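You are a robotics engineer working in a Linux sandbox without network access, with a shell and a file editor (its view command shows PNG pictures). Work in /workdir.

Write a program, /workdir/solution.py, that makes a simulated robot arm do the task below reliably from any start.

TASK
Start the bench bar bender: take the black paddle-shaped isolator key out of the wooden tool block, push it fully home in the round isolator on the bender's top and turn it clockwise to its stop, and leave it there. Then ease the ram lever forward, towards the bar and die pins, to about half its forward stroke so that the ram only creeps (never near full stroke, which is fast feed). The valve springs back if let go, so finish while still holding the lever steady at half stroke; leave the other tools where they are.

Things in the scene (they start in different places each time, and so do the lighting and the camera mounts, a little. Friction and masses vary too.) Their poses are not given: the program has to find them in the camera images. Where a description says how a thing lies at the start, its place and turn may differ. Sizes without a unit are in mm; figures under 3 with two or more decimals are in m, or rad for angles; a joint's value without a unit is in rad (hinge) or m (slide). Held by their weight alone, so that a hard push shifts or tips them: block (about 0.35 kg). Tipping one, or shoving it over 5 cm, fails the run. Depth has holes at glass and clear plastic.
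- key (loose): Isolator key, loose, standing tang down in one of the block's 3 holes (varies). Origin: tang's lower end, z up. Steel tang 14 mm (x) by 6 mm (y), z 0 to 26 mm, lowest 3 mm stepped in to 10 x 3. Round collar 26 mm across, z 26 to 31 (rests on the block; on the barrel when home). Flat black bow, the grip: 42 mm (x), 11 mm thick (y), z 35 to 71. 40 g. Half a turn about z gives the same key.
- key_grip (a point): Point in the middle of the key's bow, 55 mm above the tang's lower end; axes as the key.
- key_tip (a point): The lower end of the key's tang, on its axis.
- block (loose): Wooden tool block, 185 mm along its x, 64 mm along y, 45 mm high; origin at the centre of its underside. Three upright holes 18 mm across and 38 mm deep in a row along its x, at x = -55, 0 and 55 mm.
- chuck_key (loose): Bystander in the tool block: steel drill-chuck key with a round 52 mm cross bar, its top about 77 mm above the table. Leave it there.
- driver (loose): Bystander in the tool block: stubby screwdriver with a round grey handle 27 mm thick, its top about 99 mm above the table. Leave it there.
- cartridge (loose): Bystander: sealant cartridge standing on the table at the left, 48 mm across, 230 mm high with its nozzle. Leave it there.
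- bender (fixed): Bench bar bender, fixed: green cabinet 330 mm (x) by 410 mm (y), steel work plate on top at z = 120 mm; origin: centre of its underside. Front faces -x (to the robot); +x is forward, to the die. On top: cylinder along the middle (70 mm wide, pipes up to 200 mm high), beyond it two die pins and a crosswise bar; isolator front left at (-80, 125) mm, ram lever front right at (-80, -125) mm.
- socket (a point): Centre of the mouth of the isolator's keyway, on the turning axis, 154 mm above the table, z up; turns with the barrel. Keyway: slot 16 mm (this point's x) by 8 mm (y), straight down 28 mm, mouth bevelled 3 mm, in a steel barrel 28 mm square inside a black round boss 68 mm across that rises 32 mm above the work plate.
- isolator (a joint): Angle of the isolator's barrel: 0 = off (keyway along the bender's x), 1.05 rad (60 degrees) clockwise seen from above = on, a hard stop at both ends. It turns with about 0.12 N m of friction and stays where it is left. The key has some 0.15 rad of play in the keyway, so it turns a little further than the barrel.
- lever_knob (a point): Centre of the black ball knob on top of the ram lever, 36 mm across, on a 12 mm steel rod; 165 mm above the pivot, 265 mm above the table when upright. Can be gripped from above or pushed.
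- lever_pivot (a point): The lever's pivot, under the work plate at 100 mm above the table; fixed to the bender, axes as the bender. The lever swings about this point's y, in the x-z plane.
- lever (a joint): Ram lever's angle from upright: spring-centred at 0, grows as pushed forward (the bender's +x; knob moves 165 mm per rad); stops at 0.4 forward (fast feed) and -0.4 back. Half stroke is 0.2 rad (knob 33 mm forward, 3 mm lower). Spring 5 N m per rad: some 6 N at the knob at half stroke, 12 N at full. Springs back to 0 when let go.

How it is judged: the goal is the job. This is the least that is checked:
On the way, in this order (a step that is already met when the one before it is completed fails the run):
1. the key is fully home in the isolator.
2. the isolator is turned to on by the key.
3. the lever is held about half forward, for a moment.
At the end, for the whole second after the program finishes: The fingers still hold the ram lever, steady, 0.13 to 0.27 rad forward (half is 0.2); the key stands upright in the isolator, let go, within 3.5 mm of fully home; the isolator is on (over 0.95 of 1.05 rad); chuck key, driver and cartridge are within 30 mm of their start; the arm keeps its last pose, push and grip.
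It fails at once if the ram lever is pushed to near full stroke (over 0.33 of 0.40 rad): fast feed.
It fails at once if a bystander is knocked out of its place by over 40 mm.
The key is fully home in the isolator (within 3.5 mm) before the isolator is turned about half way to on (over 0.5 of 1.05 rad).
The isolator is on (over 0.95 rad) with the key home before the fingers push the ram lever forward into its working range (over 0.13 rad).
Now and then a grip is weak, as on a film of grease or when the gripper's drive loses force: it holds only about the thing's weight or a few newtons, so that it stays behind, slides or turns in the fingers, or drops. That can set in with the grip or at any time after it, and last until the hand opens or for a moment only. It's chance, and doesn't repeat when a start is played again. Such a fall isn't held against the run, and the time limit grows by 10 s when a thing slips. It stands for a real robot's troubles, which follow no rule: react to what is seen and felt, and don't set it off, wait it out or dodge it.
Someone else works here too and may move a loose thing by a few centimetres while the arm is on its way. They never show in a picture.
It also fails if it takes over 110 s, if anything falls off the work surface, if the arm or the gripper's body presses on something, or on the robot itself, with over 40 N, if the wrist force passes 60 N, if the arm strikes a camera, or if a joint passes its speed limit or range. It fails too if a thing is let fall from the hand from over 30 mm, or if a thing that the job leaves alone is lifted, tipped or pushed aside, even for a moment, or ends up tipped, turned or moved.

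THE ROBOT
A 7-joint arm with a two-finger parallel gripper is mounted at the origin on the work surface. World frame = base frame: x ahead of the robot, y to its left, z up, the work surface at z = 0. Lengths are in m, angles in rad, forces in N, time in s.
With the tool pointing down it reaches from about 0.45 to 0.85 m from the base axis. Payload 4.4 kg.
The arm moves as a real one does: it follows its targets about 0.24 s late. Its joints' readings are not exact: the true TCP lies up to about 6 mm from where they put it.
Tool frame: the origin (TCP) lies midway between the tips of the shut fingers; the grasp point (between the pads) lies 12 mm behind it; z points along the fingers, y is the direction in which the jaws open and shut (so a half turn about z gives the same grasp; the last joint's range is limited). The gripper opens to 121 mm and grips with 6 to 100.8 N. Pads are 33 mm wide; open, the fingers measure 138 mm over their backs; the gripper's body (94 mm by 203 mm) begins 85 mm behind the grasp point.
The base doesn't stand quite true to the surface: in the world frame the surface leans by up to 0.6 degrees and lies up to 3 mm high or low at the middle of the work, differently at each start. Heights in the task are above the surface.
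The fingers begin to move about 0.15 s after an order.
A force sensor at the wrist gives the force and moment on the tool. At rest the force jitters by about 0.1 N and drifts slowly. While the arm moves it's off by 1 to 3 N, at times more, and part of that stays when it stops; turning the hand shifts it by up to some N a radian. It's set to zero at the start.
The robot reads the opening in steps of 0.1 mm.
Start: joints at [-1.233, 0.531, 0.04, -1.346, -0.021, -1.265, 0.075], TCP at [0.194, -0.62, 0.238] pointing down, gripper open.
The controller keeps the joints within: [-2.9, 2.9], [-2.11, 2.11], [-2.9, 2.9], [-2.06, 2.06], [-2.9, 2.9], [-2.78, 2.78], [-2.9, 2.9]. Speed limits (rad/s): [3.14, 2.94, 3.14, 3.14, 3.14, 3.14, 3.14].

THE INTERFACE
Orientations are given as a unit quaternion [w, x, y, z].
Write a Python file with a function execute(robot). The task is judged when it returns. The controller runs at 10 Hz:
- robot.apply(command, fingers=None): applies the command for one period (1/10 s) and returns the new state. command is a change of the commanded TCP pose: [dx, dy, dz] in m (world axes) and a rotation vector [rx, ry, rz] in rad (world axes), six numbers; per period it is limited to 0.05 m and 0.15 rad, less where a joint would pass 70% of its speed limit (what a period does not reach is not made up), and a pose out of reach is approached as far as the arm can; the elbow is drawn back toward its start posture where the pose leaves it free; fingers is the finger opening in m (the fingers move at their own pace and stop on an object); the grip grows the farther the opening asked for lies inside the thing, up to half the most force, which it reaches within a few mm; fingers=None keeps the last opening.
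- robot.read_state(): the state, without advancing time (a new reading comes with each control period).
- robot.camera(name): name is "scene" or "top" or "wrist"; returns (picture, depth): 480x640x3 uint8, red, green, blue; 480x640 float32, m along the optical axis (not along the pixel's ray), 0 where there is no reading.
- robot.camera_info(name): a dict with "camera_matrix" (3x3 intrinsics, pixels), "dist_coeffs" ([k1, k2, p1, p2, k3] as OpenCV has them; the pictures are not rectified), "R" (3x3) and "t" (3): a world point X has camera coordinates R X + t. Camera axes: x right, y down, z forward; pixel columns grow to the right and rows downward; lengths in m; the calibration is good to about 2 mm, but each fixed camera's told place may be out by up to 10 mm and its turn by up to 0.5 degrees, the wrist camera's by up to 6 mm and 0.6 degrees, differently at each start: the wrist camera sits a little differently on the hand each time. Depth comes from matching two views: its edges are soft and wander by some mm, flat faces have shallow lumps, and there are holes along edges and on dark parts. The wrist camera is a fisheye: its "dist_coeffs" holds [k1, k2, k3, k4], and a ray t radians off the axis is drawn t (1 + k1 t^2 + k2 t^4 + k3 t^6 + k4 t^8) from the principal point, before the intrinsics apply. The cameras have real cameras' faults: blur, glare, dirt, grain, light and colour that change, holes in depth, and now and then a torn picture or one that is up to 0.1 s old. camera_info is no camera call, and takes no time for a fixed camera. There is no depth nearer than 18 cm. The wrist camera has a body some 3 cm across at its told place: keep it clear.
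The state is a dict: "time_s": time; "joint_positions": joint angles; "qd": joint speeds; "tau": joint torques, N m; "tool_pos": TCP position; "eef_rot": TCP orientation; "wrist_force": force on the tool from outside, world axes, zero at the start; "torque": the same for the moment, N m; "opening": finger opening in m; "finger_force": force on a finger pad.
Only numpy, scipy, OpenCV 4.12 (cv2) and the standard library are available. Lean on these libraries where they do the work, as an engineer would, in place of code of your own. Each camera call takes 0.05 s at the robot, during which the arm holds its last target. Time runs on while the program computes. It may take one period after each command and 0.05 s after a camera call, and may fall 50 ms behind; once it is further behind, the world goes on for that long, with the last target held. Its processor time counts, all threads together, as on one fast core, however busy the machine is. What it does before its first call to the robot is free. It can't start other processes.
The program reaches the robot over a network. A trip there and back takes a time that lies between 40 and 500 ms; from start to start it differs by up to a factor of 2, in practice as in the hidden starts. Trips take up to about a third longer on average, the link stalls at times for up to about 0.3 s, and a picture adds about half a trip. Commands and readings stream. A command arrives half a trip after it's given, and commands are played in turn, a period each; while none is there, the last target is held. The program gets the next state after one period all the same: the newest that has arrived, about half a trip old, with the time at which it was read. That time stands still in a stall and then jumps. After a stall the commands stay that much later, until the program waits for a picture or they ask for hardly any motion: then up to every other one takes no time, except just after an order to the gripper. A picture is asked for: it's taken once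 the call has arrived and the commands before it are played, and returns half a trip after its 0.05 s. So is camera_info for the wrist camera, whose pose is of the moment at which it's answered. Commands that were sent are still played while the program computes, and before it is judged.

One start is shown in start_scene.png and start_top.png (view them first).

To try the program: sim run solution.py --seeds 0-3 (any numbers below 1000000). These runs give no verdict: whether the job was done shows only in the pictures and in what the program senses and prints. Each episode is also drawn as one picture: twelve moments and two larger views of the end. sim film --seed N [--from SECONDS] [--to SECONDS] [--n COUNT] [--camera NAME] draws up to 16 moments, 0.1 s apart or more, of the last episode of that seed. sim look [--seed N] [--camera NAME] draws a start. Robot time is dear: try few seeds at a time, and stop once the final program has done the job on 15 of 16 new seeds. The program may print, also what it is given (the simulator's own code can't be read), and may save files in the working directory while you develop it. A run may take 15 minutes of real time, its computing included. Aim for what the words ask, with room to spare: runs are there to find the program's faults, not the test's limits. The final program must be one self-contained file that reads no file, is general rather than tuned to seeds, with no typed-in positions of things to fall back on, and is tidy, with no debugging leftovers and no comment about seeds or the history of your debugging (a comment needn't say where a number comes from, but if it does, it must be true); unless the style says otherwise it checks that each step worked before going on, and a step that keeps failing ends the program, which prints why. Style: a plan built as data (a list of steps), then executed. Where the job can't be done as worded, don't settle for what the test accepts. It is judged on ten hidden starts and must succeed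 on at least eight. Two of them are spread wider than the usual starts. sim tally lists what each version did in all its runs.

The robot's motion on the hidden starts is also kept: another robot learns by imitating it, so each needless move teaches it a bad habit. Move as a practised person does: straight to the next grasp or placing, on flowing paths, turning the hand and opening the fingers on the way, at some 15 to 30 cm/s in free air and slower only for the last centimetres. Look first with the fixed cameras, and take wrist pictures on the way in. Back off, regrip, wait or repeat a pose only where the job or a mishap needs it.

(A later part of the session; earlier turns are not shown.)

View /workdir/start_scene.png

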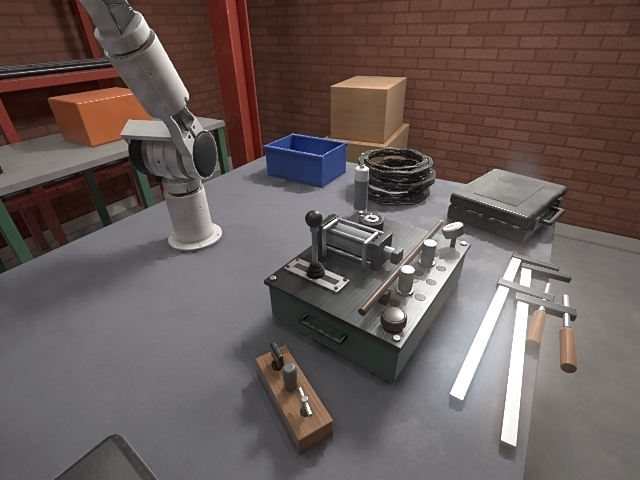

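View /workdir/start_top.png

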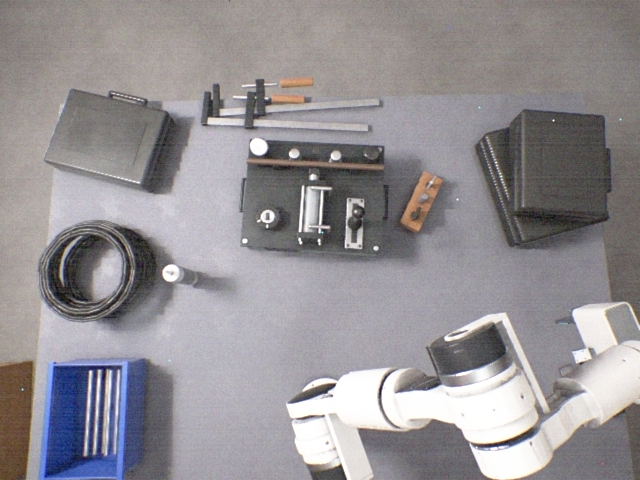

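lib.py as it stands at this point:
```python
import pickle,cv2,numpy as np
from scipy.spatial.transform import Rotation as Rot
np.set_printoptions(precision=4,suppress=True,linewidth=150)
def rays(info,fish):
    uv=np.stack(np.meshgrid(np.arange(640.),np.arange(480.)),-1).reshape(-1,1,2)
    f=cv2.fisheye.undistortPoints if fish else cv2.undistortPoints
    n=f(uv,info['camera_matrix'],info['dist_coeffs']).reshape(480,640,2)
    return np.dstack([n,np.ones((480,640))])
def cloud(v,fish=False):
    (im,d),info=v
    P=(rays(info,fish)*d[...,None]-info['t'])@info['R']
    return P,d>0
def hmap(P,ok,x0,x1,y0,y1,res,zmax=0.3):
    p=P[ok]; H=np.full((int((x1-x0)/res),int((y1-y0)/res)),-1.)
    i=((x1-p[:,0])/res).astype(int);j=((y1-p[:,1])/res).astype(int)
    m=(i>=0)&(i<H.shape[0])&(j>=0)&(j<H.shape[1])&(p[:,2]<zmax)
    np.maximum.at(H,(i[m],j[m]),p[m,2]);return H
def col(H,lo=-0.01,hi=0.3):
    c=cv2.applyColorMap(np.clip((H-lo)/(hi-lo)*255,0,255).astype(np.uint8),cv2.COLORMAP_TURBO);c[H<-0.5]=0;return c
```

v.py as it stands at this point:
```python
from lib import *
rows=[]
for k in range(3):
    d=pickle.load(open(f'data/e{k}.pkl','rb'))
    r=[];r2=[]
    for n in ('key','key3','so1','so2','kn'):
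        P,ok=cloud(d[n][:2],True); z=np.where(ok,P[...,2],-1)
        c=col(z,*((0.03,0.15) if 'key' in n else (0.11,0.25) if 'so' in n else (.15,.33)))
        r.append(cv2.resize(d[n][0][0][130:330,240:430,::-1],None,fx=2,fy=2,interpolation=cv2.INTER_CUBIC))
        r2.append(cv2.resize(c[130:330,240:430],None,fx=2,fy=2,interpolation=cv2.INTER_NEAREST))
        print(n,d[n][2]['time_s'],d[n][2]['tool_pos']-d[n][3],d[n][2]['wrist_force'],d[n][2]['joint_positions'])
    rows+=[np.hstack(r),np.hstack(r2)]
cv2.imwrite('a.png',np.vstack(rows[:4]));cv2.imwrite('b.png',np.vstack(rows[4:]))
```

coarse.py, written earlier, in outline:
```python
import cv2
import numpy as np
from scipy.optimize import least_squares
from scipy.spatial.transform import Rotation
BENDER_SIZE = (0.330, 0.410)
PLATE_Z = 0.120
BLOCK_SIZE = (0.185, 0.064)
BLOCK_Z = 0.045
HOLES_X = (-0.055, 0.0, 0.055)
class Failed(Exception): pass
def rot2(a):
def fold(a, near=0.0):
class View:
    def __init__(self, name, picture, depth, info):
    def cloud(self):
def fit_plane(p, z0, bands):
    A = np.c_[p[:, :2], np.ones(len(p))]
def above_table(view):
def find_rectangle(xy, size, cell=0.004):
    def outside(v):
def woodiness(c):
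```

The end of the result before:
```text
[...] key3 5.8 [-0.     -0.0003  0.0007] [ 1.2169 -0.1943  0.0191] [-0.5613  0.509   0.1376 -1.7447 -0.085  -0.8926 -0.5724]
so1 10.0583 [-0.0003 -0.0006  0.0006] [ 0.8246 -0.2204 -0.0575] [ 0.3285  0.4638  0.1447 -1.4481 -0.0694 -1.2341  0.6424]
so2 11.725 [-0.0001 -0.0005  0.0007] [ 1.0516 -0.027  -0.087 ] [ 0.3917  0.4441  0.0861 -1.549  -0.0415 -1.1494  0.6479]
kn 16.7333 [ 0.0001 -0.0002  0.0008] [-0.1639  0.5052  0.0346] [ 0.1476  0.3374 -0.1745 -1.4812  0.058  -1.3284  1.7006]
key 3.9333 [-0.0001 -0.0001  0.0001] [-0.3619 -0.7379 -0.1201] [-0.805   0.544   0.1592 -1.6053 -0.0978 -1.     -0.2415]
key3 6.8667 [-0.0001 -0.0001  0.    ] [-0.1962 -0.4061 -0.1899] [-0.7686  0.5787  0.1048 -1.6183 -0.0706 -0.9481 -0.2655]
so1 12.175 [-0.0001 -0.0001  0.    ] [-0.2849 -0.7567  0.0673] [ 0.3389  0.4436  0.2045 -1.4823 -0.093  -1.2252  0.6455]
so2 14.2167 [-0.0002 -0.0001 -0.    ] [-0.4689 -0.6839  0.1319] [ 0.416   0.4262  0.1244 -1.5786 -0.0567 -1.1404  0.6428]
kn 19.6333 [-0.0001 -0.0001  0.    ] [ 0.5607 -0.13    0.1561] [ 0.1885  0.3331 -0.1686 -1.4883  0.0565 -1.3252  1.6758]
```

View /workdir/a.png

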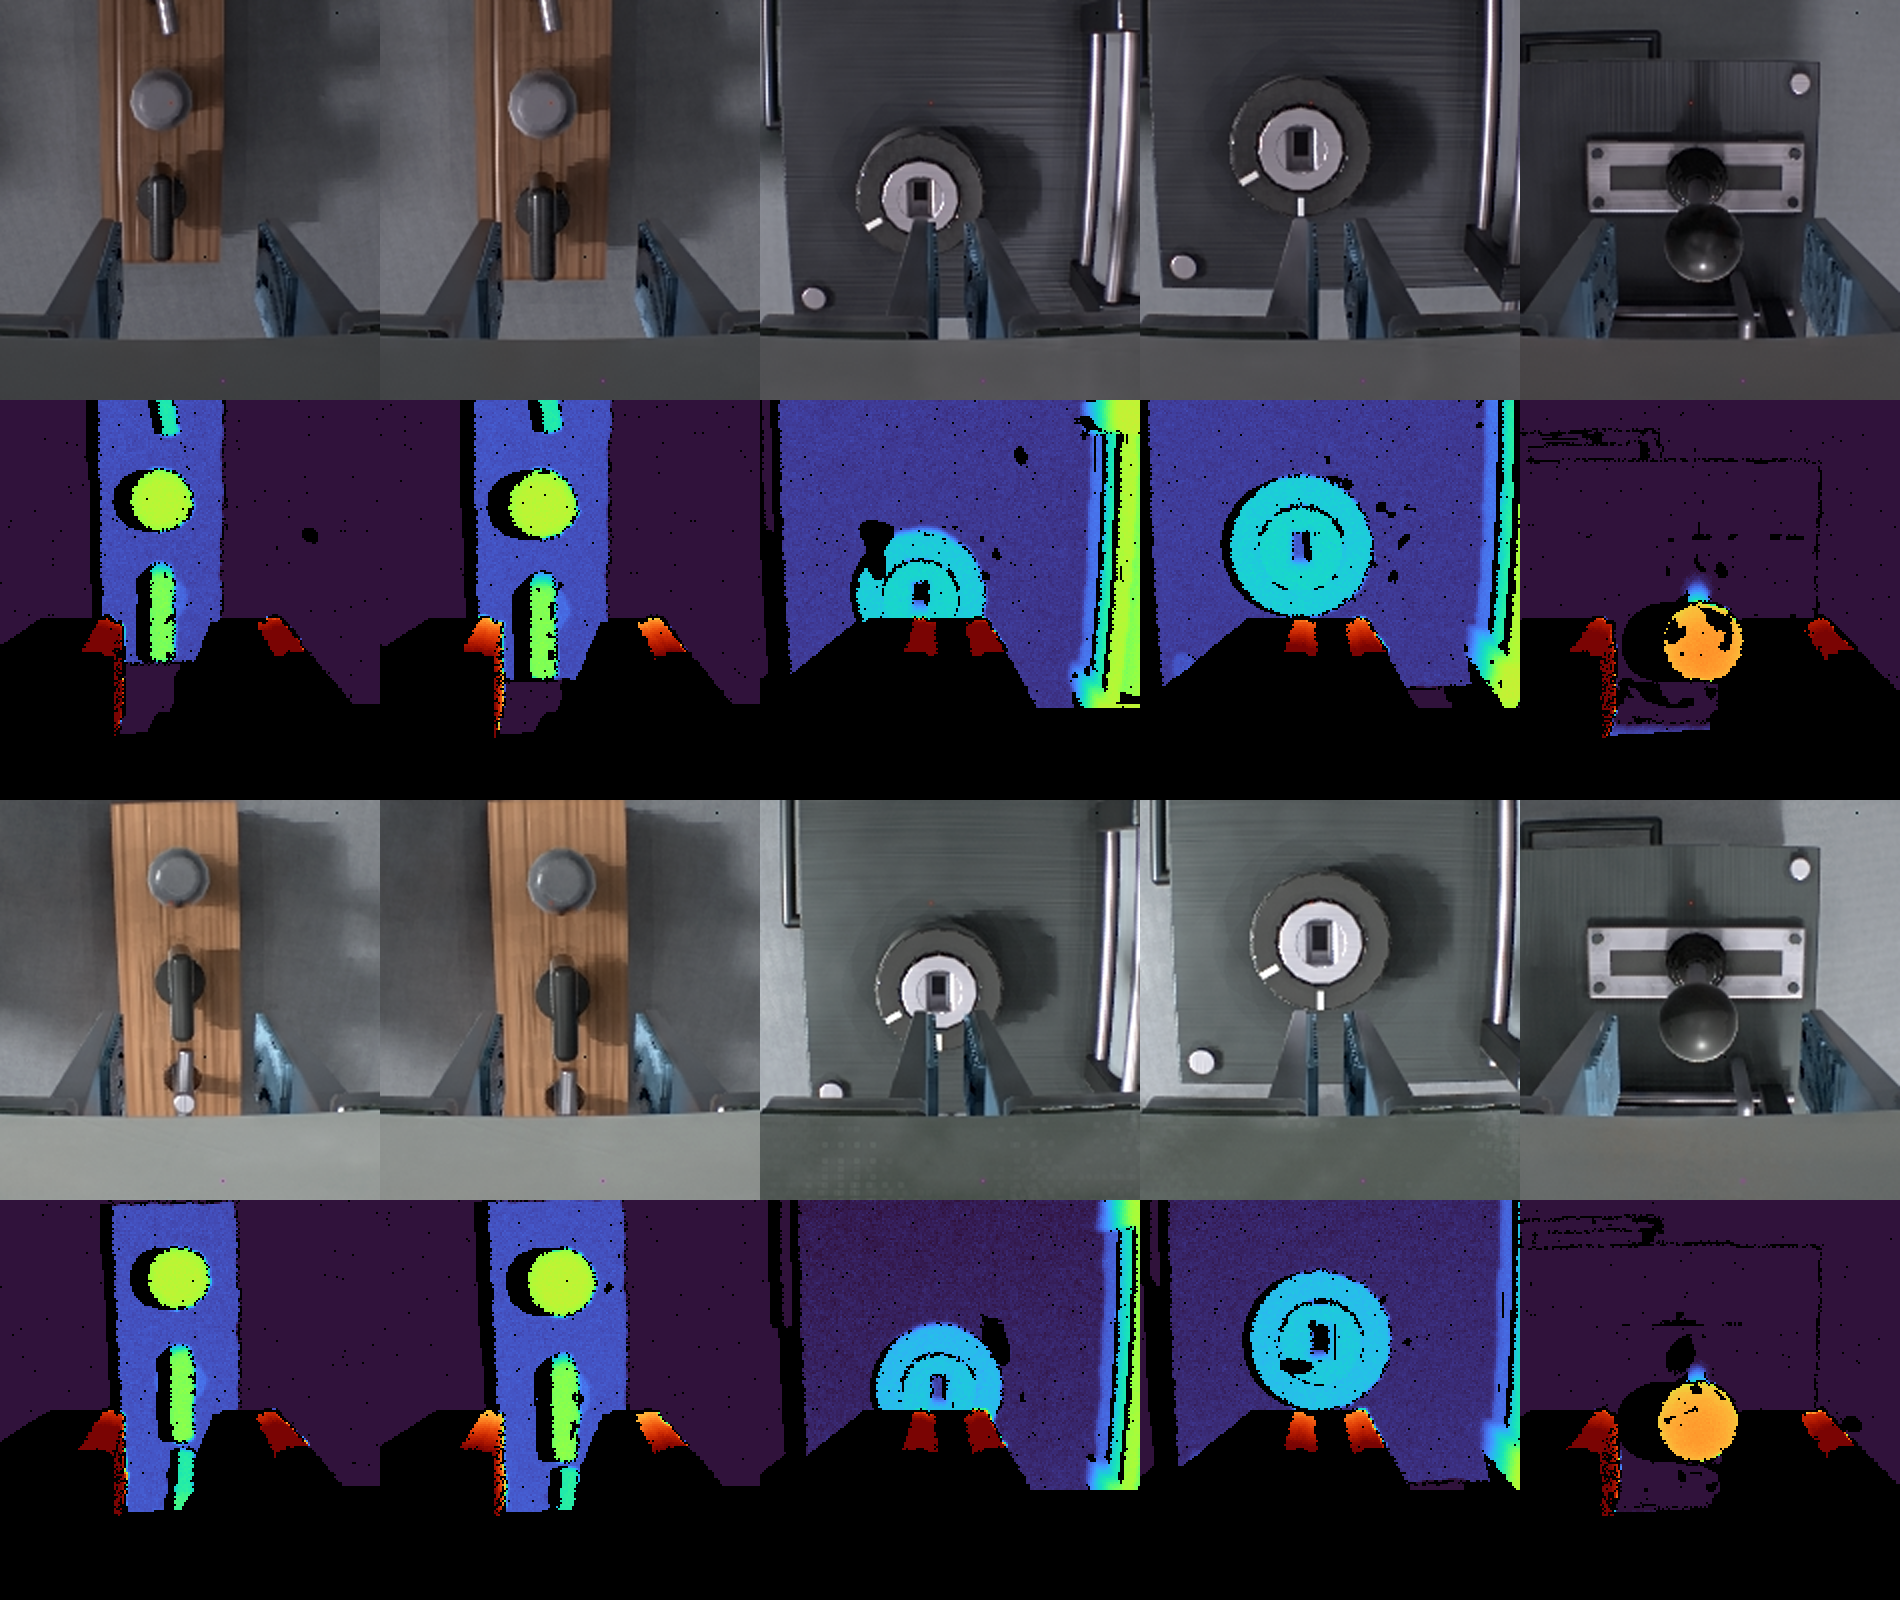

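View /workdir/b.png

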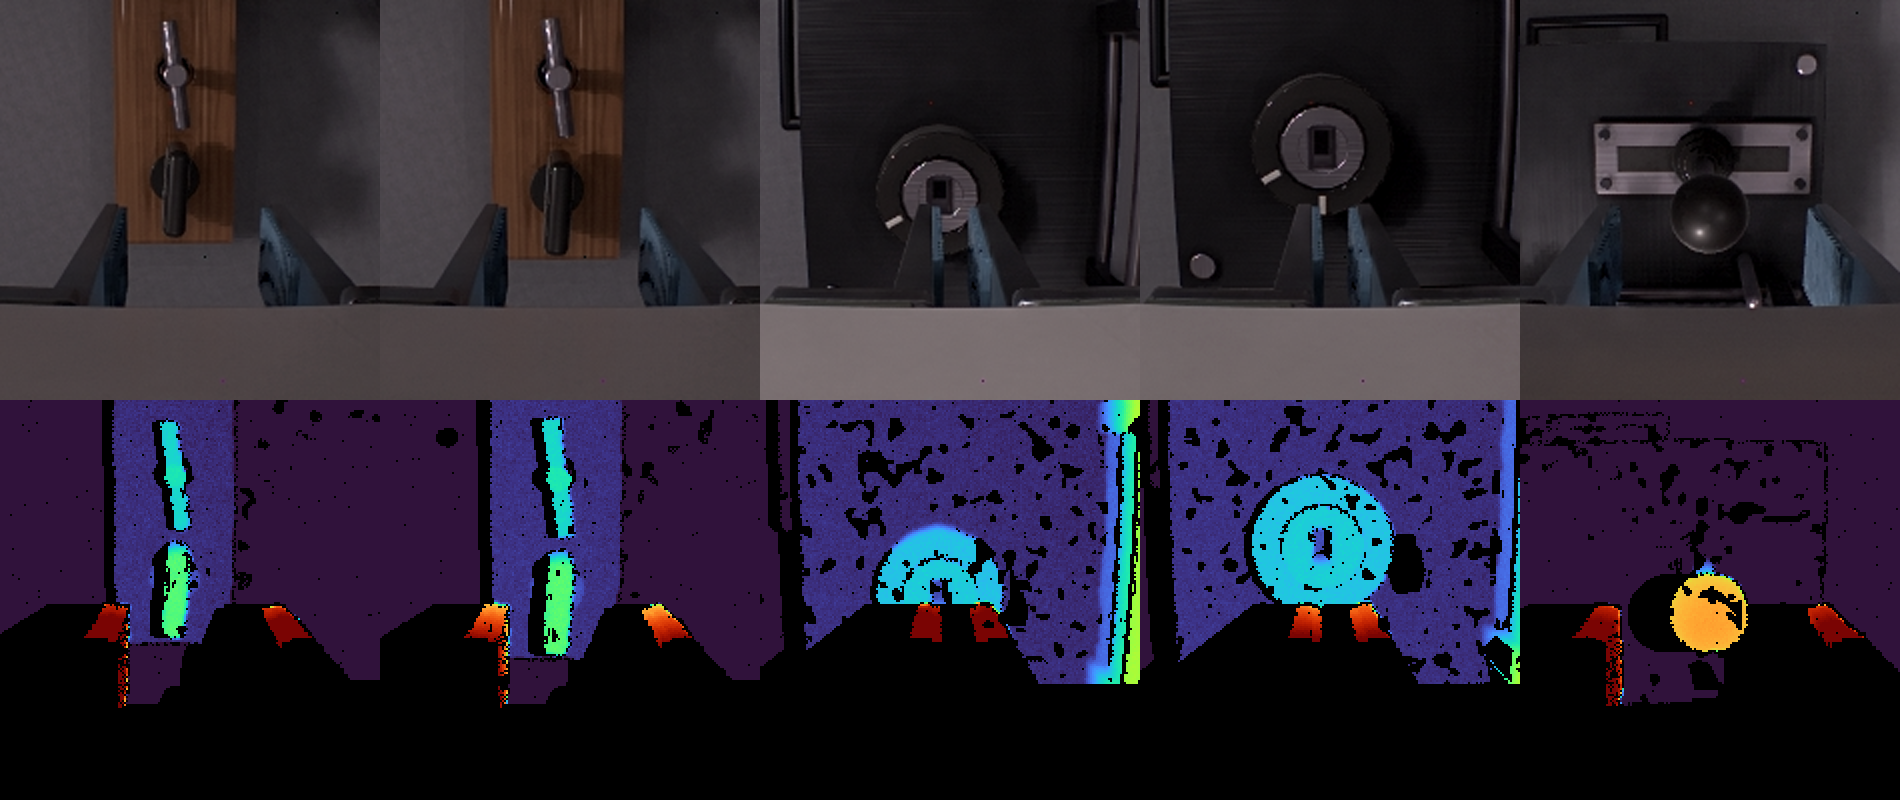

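```bash
cd /workdir; cat > v.py <<'E'
from lib import *
tiles=[]
for k in range(3):
    d=pickle.load(open(f'data/e{k}.pkl','rb'))
    row=[]
    for n in ('key','key2','key3','so1','so2','kn'):
        P,ok=cloud(d[n][:2],True); s=d[n][2]
        Rt=Rot.from_quat(s['eef_rot'],scalar_first=True).as_matrix()
        q=(P[ok]-s['tool_pos'])@Rt*1000
        o=s['opening']*500
        out=[]
        img=np.zeros((400,300,3),np.uint8)
        for sg in(-1,1):
            m=(q[:,2]<12)&(q[:,2]>-60)&(np.abs(q[:,0])<30)&(sg*q[:,1]>o-7)&(sg*q[:,1]<o+22)
            f=q[m]; f[:,1]-=sg*o
            fr=f[f[:,0]>np.percentile(f[:,0],90)-4]
            out+=[len(f),np.median(fr[:,0]),np.percentile(fr[:,2],98),np.percentile(fr[:,2],2),*np.percentile(fr[:,1],[5,50,95])]
            for p in f:
                cv2.circle(img,(int(150+sg*50+p[1]*4),int(150+p[2]*3)),1,(255,255,255) if p[0]>10 else (0,0,255),-1)
                cv2.circle(img,(int(150+p[0]*4),int(350+p[2]*3)),1,(0,255,0) if sg>0 else (255,100,0),-1)
        row.append(img)
        print(k,n,round(o*2,1),np.round(out,1))
    tiles.append(np.hstack(row))
cv2.imwrite('a.png',np.vstack(tiles))
for p,r,s in d['log'][:45]: print(round(s['time_s'],2),p,s['tool_pos']-p,s['wrist_force'],s['torque'],s['opening'])
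E
python3 v.py
```

View /workdir/a.png

View /workdir/pics/film_9_4.png

```text
0 key 50.0 [344.   15.1  -5.5 -38.7  -8.7  -4.3  -0.2 249.   15.1  -2.1 -39.3  -0.5   3.1   7.7]
0 key2 50.0 [331.   15.1  -4.2 -39.5  -8.5  -4.2  -0.3 245.   15.2  -5.1 -39.7  -0.6   3.    7.8]
0 key3 50.0 [350.   15.1  -5.  -39.   -8.4  -4.2  -0.2 247.   15.3  -1.3 -39.7  -0.5   3.1   7.9]
0 so1 11.0 [214.   15.5  -5.1 -39.3  -8.6  -4.6  -0.7 223.   15.1  -2.1 -39.3  -0.1   3.5   8.2]
0 so2 11.0 [217.   15.4  -5.  -39.2  -8.8  -4.6  -0.7 228.   15.3  -3.3 -39.1  -0.2   3.5   8. ]
0 kn 70.0 [402.   15.4  -4.9 -39.9  -8.4  -4.   -0.4 236.   15.   -6.1 -38.8  -0.5   2.5   7.7]
1 key 50.0 [393.   16.3   0.2 -39.5  -8.9  -4.2  -0.2 269.   16.4   0.  -39.3  -0.6   3.    8.6]
1 key2 50.0 [399.   16.3   0.5 -39.6  -9.1  -4.3  -0.2 262.   16.4  -1.1 -38.8  -0.6   2.9   8.2]
1 key3 50.0 [389.   16.3   2.  -39.6  -8.8  -4.1  -0.2 269.   16.5  -1.  -39.1  -0.5   2.8   8.1]
1 so1 11.0 [251.   16.4   5.  -38.8  -9.2  -5.1  -0.7 254.   16.4  -0.5 -38.8  -0.1   3.5   8. ]
1 so2 11.0 [242.   16.4   0.6 -39.5  -8.9  -4.8  -0.8 262.   16.4  -0.1 -39.3  -0.1   3.5   8. ]
1 kn 70.0 [439.   16.3   0.7 -39.6  -8.6  -3.9  -0.4 280.   16.1   0.8 -39.2  -0.7   2.6   7.7]
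2 key 50.0 [316.   19.5  -1.4 -38.1  -7.4  -2.8   1.1 250.   19.1  -0.7 -38.6   1.2   4.6   9.6]
2 key2 50.0 [317.   19.4   4.5 -37.9  -7.4  -2.7   1.4 243.   19.    1.5 -38.5   1.    4.5  10. ]
2 key3 50.0 [321.   19.6   1.  -38.3  -7.   -2.8   1.3 250.   19.   -1.1 -38.4   1.2   4.6   9.4]
2 so1 11.0 [224.   19.6   0.1 -38.5  -7.2  -2.9   1.  211.   19.4  -3.  -38.4   1.3   4.9   9.8]
2 so2 11.0 [217.   19.7  -0.7 -38.2  -7.3  -3.3   0.9 221.   19.6  -2.7 -38.1   1.4   5.    9.1]
2 kn 70.0 [414.   19.5  -0.1 -38.4  -7.   -2.4   1.7 271.   18.8  -0.3 -38.6   1.    4.    9.8]
0.77 [ 0.1951 -0.6198  0.2385] [-0.0005 -0.0004 -0.    ] [-0.0962  0.0951 -0.2701] [-0.0028 -0.0031 -0.0034] 0.121158
0.87 [ 0.1994 -0.6165  0.2389] [-0.0049 -0.0037 -0.0004] [ 0.2562 -0.1071 -0.1246] [0.0004 0.0032 0.0063] 0.121158
0.98 [ 0.2099 -0.6085  0.2396] [-0.0153 -0.0116 -0.0012] [-0.0138  0.0317  0.1358] [-0.0055 -0.0002 -0.0079] 0.121158
1.07 [ 0.2266 -0.5959  0.2406] [-0.0321 -0.0243 -0.0021] [-0.1439  0.0643 -0.0368] [-0.0023  0.0052  0.0021] 0.121158
1.17 [ 0.2471 -0.5804  0.2414] [-0.0525 -0.0398 -0.0029] [-0.1432 -0.0305 -0.0276] [ 0.0021 -0.0043  0.0019] 0.120946
1.26 [ 0.2681 -0.5645  0.2416] [-0.0735 -0.0557 -0.0029] [-0.5131 -0.0032 -0.1592] [-0.0097  0.0363 -0.0028] 0.110876
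1.37 [ 0.2892 -0.5485  0.2411] [-0.0929 -0.0702 -0.002 ] [-0.4746 -0.8795 -0.398 ] [-0.0671  0.0777 -0.012 ] 0.09381
1.46 [ 0.3102 -0.5326  0.2397] [-0.1086 -0.0819 -0.0005] [ 0.1913 -1.4515 -0.0458] [-0.0797  0.0983 -0.0073] 0.078758
1.57 [ 0.3311 -0.5168  0.2373] [-0.1169 -0.0884  0.0026] [-0.0515 -0.4491 -0.7967] [-0.0719  0.0876  0.0066] 0.060950000000000004
1.68 [ 0.352  -0.501   0.2335] [-0.1194 -0.0909  0.0074] [ 0.5619  0.7227 -0.6294] [-0.0291  0.049  -0.0055] 0.051198
1.75 [ 0.3725 -0.4855  0.228 ] [-0.1252 -0.0958  0.0135] [-1.1854 -1.3435  2.7318] [-0.024   0.0132 -0.011 ] 0.050244000000000004
1.86 [ 0.3926 -0.4703  0.2202] [-0.1232 -0.0945  0.0215] [ 0.076  -0.0354  0.0721] [-0.0129 -0.0005 -0.0223] 0.050032
1.95 [ 0.4117 -0.4558  0.2092] [-0.1232 -0.0947  0.032 ] [-0.5986 -0.4245  0.9206] [-0.021   0.0044  0.0112] 0.050032
2.05 [ 0.4288 -0.4429  0.1938] [-0.1194 -0.0918  0.046 ] [ 2.1843 -0.5917  1.6123] [-0.0118 -0.0137  0.0036] 0.050032
2.18 [ 0.4414 -0.4333  0.1737] [-0.1043 -0.0803  0.0626] [ 0.1301 -0.9483  0.3545] [-0.0158  0.0077  0.014 ] 0.050032
2.26 [ 0.4473 -0.4289  0.1541] [-0.0947 -0.073   0.0791] [-1.3528 -1.0309 -0.0401] [ 0.0017 -0.0064  0.0055] 0.050032
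2.38 [ 0.4488 -0.4278  0.1411] [-0.0724 -0.0562  0.0858] [-1.4745 -0.2041  1.9205] [-0.0094 -0.001   0.0061] 0.050032
2.44 [ 0.4489 -0.4276  0.1356] [-0.0592 -0.0463  0.0861] [-0.7608 -2.2844  1.3291] [-0.0012 -0.0037  0.0079] 0.050032
2.52 [ 0.4489 -0.4276  0.135 ] [-0.0449 -0.0355  0.079 ] [ 0.1098 -0.819   0.0913] [ 0.0207 -0.0113  0.0119] 0.050032
2.65 [ 0.4489 -0.4276  0.135 ] [-0.0228 -0.0187  0.0592] [0.2076 0.5291 2.328 ] [ 0.0219 -0.0601  0.0132] 0.050032
2.7 [ 0.4489 -0.4276  0.135 ] [-0.0163 -0.0136  0.0503] [1.6696 0.5165 1.3103] [ 0.048  -0.0646  0.0291] 0.050032
2.85 [ 0.4489 -0.4276  0.135 ] [-0.0044 -0.0033  0.0245] [ 0.4085  0.2058 -0.9668] [ 0.0358 -0.0681  0.0202] 0.050032
2.95 [ 0.4489 -0.4276  0.135 ] [-0.001  -0.0002  0.0122] [ 1.2791 -0.4457 -0.4299] [ 0.0309 -0.0424  0.0243] 0.050032
4.98 [ 0.4489 -0.4276  0.1346] [-0.0001 -0.0001  0.0004] [-0.3573 -0.7752  0.0155] [-0.0355  0.0111  0.0183] 0.050032
5.08 [ 0.4489 -0.4276  0.1311] [-0.0001 -0.0001  0.0039] [-0.3858 -0.5877 -0.1255] [-0.0293  0.0204  0.0232] 0.050032
5.15 [ 0.4489 -0.4276  0.1225] [-0.0001 -0.0001  0.0125] [-0.5149 -0.424   0.1408] [-0.0315  0.0196  0.0221] 0.050032
5.22 [ 0.4489 -0.4276  0.1139] [-0.0001 -0.0001  0.0211] [-0.4354 -0.5544 -0.0999] [-0.0261  0.013   0.0301] 0.050032
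5.37 [ 0.4489 -0.4276  0.1104] [-0.0001 -0.0001  0.0246] [-0.4279 -0.7753 -0.1246] [-0.0307  0.0141  0.0114] 0.050032
5.46 [ 0.4489 -0.4276  0.11  ] [-0.     -0.0001  0.0249] [-0.2153 -0.291  -0.1793] [-0.0342  0.0015  0.0111] 0.050032
5.57 [ 0.4489 -0.4276  0.11  ] [ 0.0003 -0.0004  0.0238] [ 0.001  -0.8379  0.1432] [-0.016   0.0233  0.0016] 0.050032
5.68 [ 0.4489 -0.4276  0.11  ] [ 0.0008 -0.001   0.0192] [-0.0994 -1.1382  0.5072] [-0.0258 -0.0048  0.0136] 0.050032
5.78 [ 0.4489 -0.4276  0.11  ] [ 0.0004 -0.0005  0.0126] [-0.2141  0.0932  0.5512] [-0.0178  0.0068  0.0081] 0.050032
5.86 [ 0.4489 -0.4276  0.11  ] [-0.     -0.0001  0.007 ] [-0.2906 -0.8718  0.717 ] [-0.0121  0.008   0.0176] 0.050032
7.04 [ 0.4489 -0.4276  0.1107] [-0.0001 -0.0001 -0.0007] [-0.2001 -0.3344 -0.03  ] [-0.0126  0.0027  0.0121] 0.050032
7.12 [ 0.4489 -0.4276  0.1164] [-0.0001 -0.0001 -0.0064] [-0.2071 -0.5083  0.1239] [-0.0102  0.0069  0.0123] 0.050032
7.2 [ 0.449  -0.4273  0.1304] [-0.0002 -0.0005 -0.0204] [-0.1928 -0.356   0.1574] [-0.0179 -0.0097  0.002 ] 0.050032
7.33 [ 0.4493 -0.426   0.1525] [-0.0005 -0.0018 -0.0425] [-0.0531 -0.4691  0.1436] [-0.0254  0.0017  0.0159] 0.050032
7.45 [ 0.45   -0.4228  0.1796] [-0.0011 -0.0049 -0.0695] [-0.36   -0.6774 -0.1352] [-0.0082  0.0134  0.0282] 0.04876
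7.51 [ 0.4512 -0.4175  0.207 ] [-0.002  -0.0104 -0.0966] [ 0.1168 -0.4994 -0.0571] [-0.0317 -0.0249  0.0104] 0.042188
7.64 [ 0.4529 -0.4098  0.2338] [-0.0042 -0.0177 -0.1198] [-0.1529 -0.7031 -1.2357] [-0.0086  0.0097  0.0147] 0.021306000000000002
7.73 [ 0.4552 -0.3991  0.2595] [-0.0066 -0.028  -0.1373] [ 0.3264 -0.1182 -1.9699] [-0.0315  0.0204  0.0236] 0.012614
7.83 [ 0.4583 -0.3852  0.2834] [-0.0093 -0.0415 -0.1453] [-1.0875 -0.935  -1.8378] [-0.0377 -0.0005  0.0123] 0.011236
7.95 [ 0.4621 -0.3677  0.3049] [-0.0129 -0.0576 -0.1411] [ 0.6039 -0.7458 -1.0644] [-0.0444  0.0263  0.0181] 0.011024
8.02 [ 0.4667 -0.347   0.323 ] [-0.0169 -0.0765 -0.143 ] [ 1.178   1.0591 -0.657 ] [-0.0506  0.0184  0.0109] 0.011024
8.13 [ 0.4718 -0.3236  0.3373] [-0.0207 -0.0942 -0.1291] [ 0.772 -0.969 -0.066] [-0.063   0.0165  0.01  ] 0.011024
```

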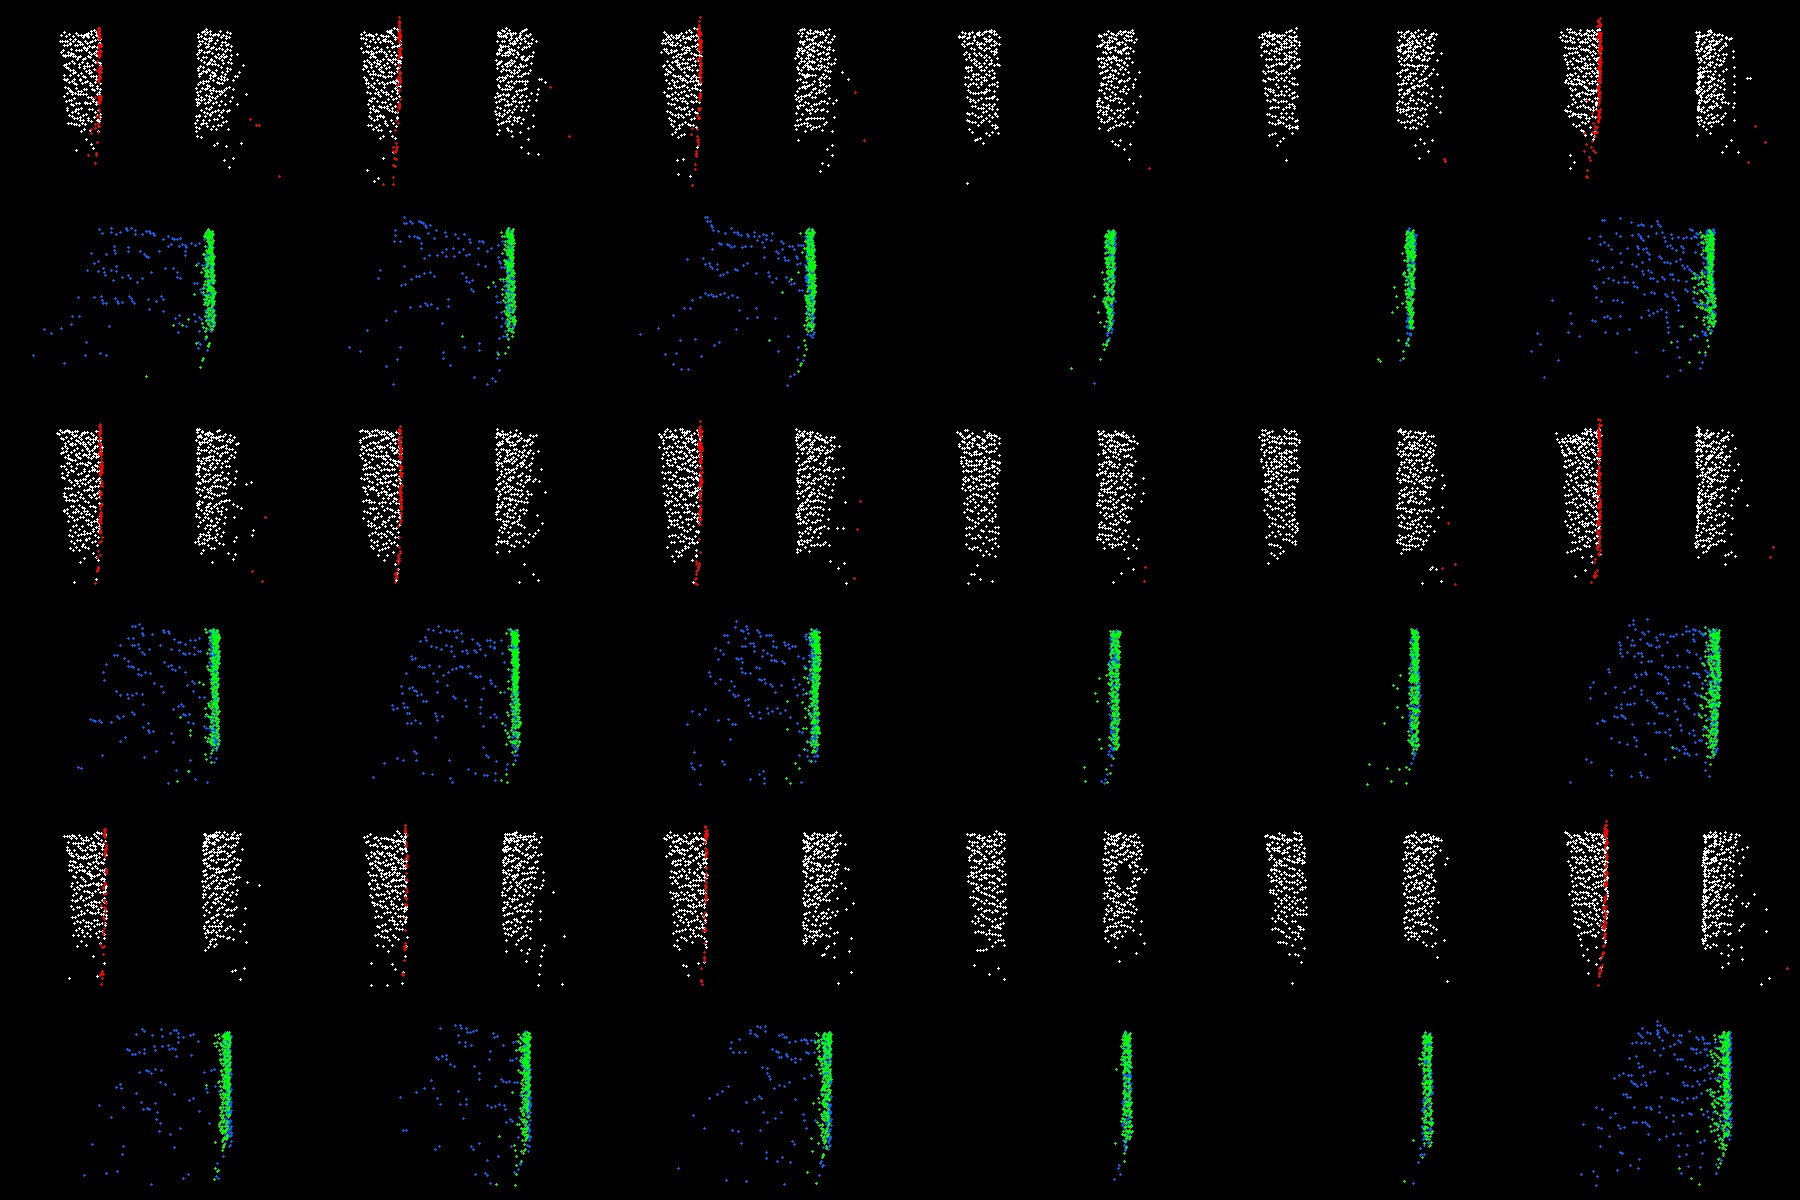

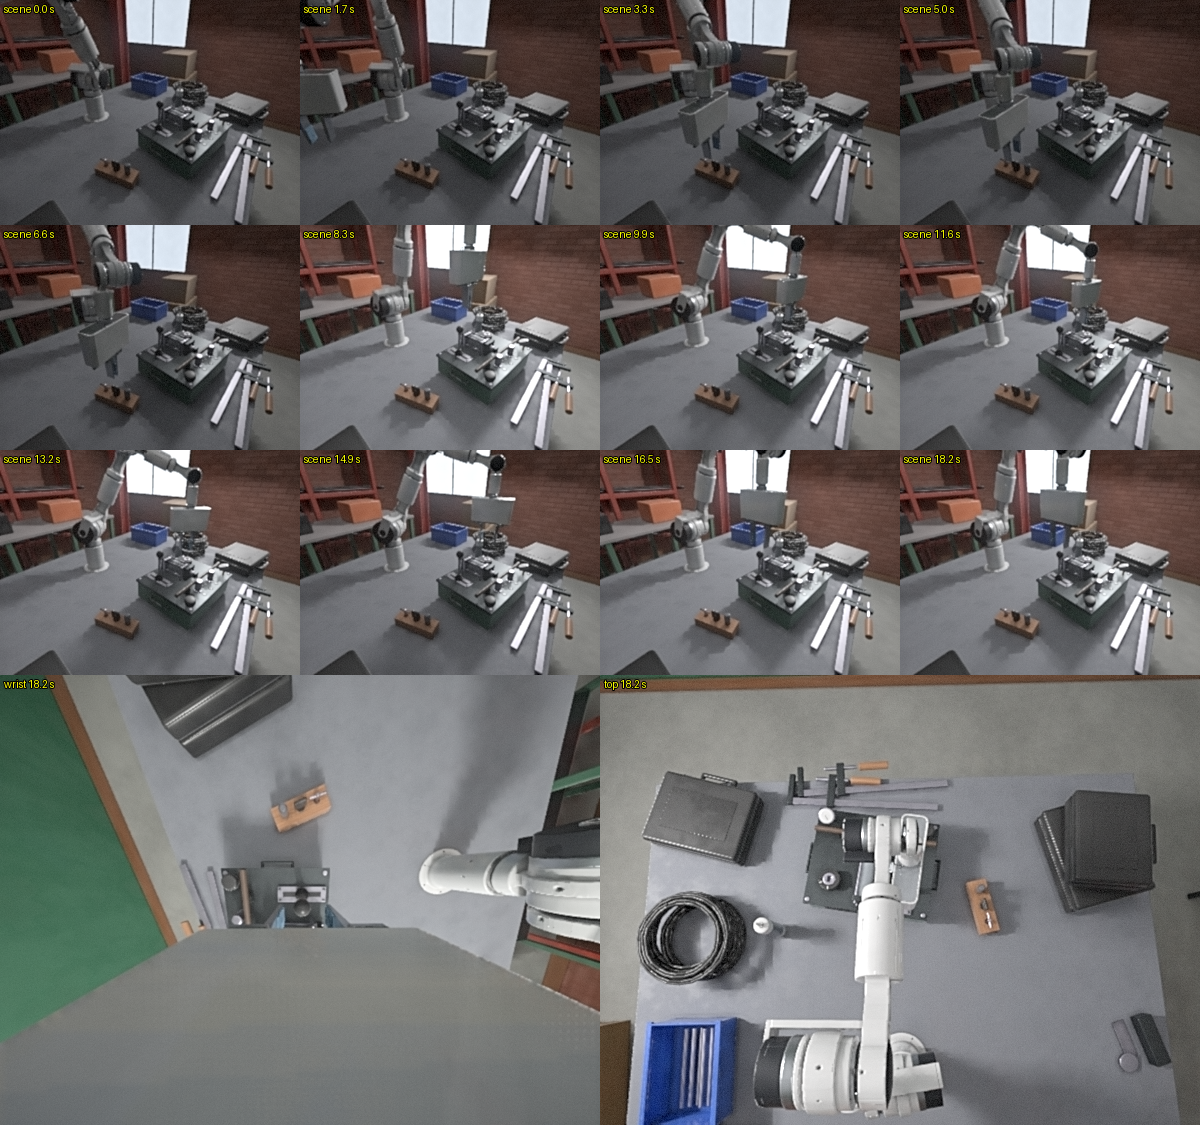

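```bash
cd /workdir; cat > v.py <<'E'
from lib import *
from coarse import *
def rectify(v,centre,z,yaw,half,res):
    g=np.arange(-half,half+res/2,res)
    q=np.stack(np.meshgrid(-g,-g)[::-1],-1).reshape(-1,2)@rot2(yaw).T+centre
    X=np.c_[q,np.full(len(q),z)]@v.R.T+v.t
    uv=cv2.fisheye.projectPoints(X[None],np.zeros(3),np.zeros(3),v.K,v.dist)[0].reshape(len(g),len(g),2).astype(np.float32)
    return cv2.remap(v.picture,uv,None,cv2.INTER_CUBIC)
rows=[]
for k in range(3):
    d=pickle.load(open(f'data/e{k}.pkl','rb'))
    be,bl,key=d['be'],d['bl'],d['key']
    v=View('wrist',*d['so2'][0],d['so2'][1]); p,c=v.cloud()
    so=be[0]+rot2(be[1])@[-0.08,0.125]
    r=np.hypot(*(p[:,:2]-so).T)
    zp=np.median(p[(r>0.05)&(r<0.07),2])
    b=p[(r<0.06)&(np.abs(p[:,2]-zp-0.033)<0.006)]
    cen=np.array(cv2.minEnclosingCircle(b[:,:2].astype(np.float32))[0])
    r=np.hypot(*(b[:,:2]-cen).T)
    print(zp,cen-so,r.max(),[round(np.median(b[(r>a)&(r<a+.003),2])-zp,4) for a in np.arange(0.009,0.033,0.003)])
    z=np.median(b[r<0.018,2])
    im=rectify(v,cen,z,be[1],0.045,0.0002)[...,::-1].copy()
    im=cv2.normalize(im,None,0,255,cv2.NORM_MINMAX)
    for R in(19,34):cv2.circle(im,(225,225),R*5,(0,0,255),1)
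    row=[im]
    v=View('wrist',*d['key'][0],d['key'][1]); p,c=v.cloud()
    q=(p[:,:2]-key)@rot2(bl[1]); m=(np.abs(q)<0.045).all(1)
    zb=np.median(p[m&(np.abs(p[:,2]-0.045)<0.012),2])
    im=rectify(v,key,zb+0.045,bl[1],0.045,0.0002)[...,::-1].copy()
    row.append(im.copy()); side=np.zeros_like(im)
    for a,h in zip(q[m],p[m,2]-zb):
        if 0.01<h<0.06:
            cc=tuple(int(x) for x in col(np.array([[h]]),0.01,0.06)[0,0])
            cv2.circle(im,(int(225-a[1]*5000),int(225-a[0]*5000)),1,cc,-1)
        if abs(a[1])<0.015: cv2.circle(side,(int(225+a[0]*5000),int(400-h*5000)),1,(255,255,255),-1)
    cv2.line(side,(0,175),(450,175),(0,0,255))
    rows.append(np.hstack(row+[im,side]))
cv2.imwrite('a.png',np.vstack(rows))
E
python3 v.py
```

View /workdir/a.png

```text
0.1177879683224972 [-0.0095  0.0014] 0.046545406931220466 [np.float64(0.0329), np.float64(0.0323), np.float64(0.0322), np.float64(0.0323), np.float64(0.0326), np.float64(0.0327), np.float64(0.0324), np.float64(0.0319)]
Traceback (most recent call last):
  File "/workdir/v.py", line 27, in <module>
    q=(p[:,:2]-key)@rot2(bl[1]); m=(np.abs(q)<0.045).all(1)
       ~~~~~~~^~~~
ValueError: setting an array element with a sequence. The requested array has an inhomogeneous shape after 1 dimensions. The detected shape was (4,) + inhomogeneous part.
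```

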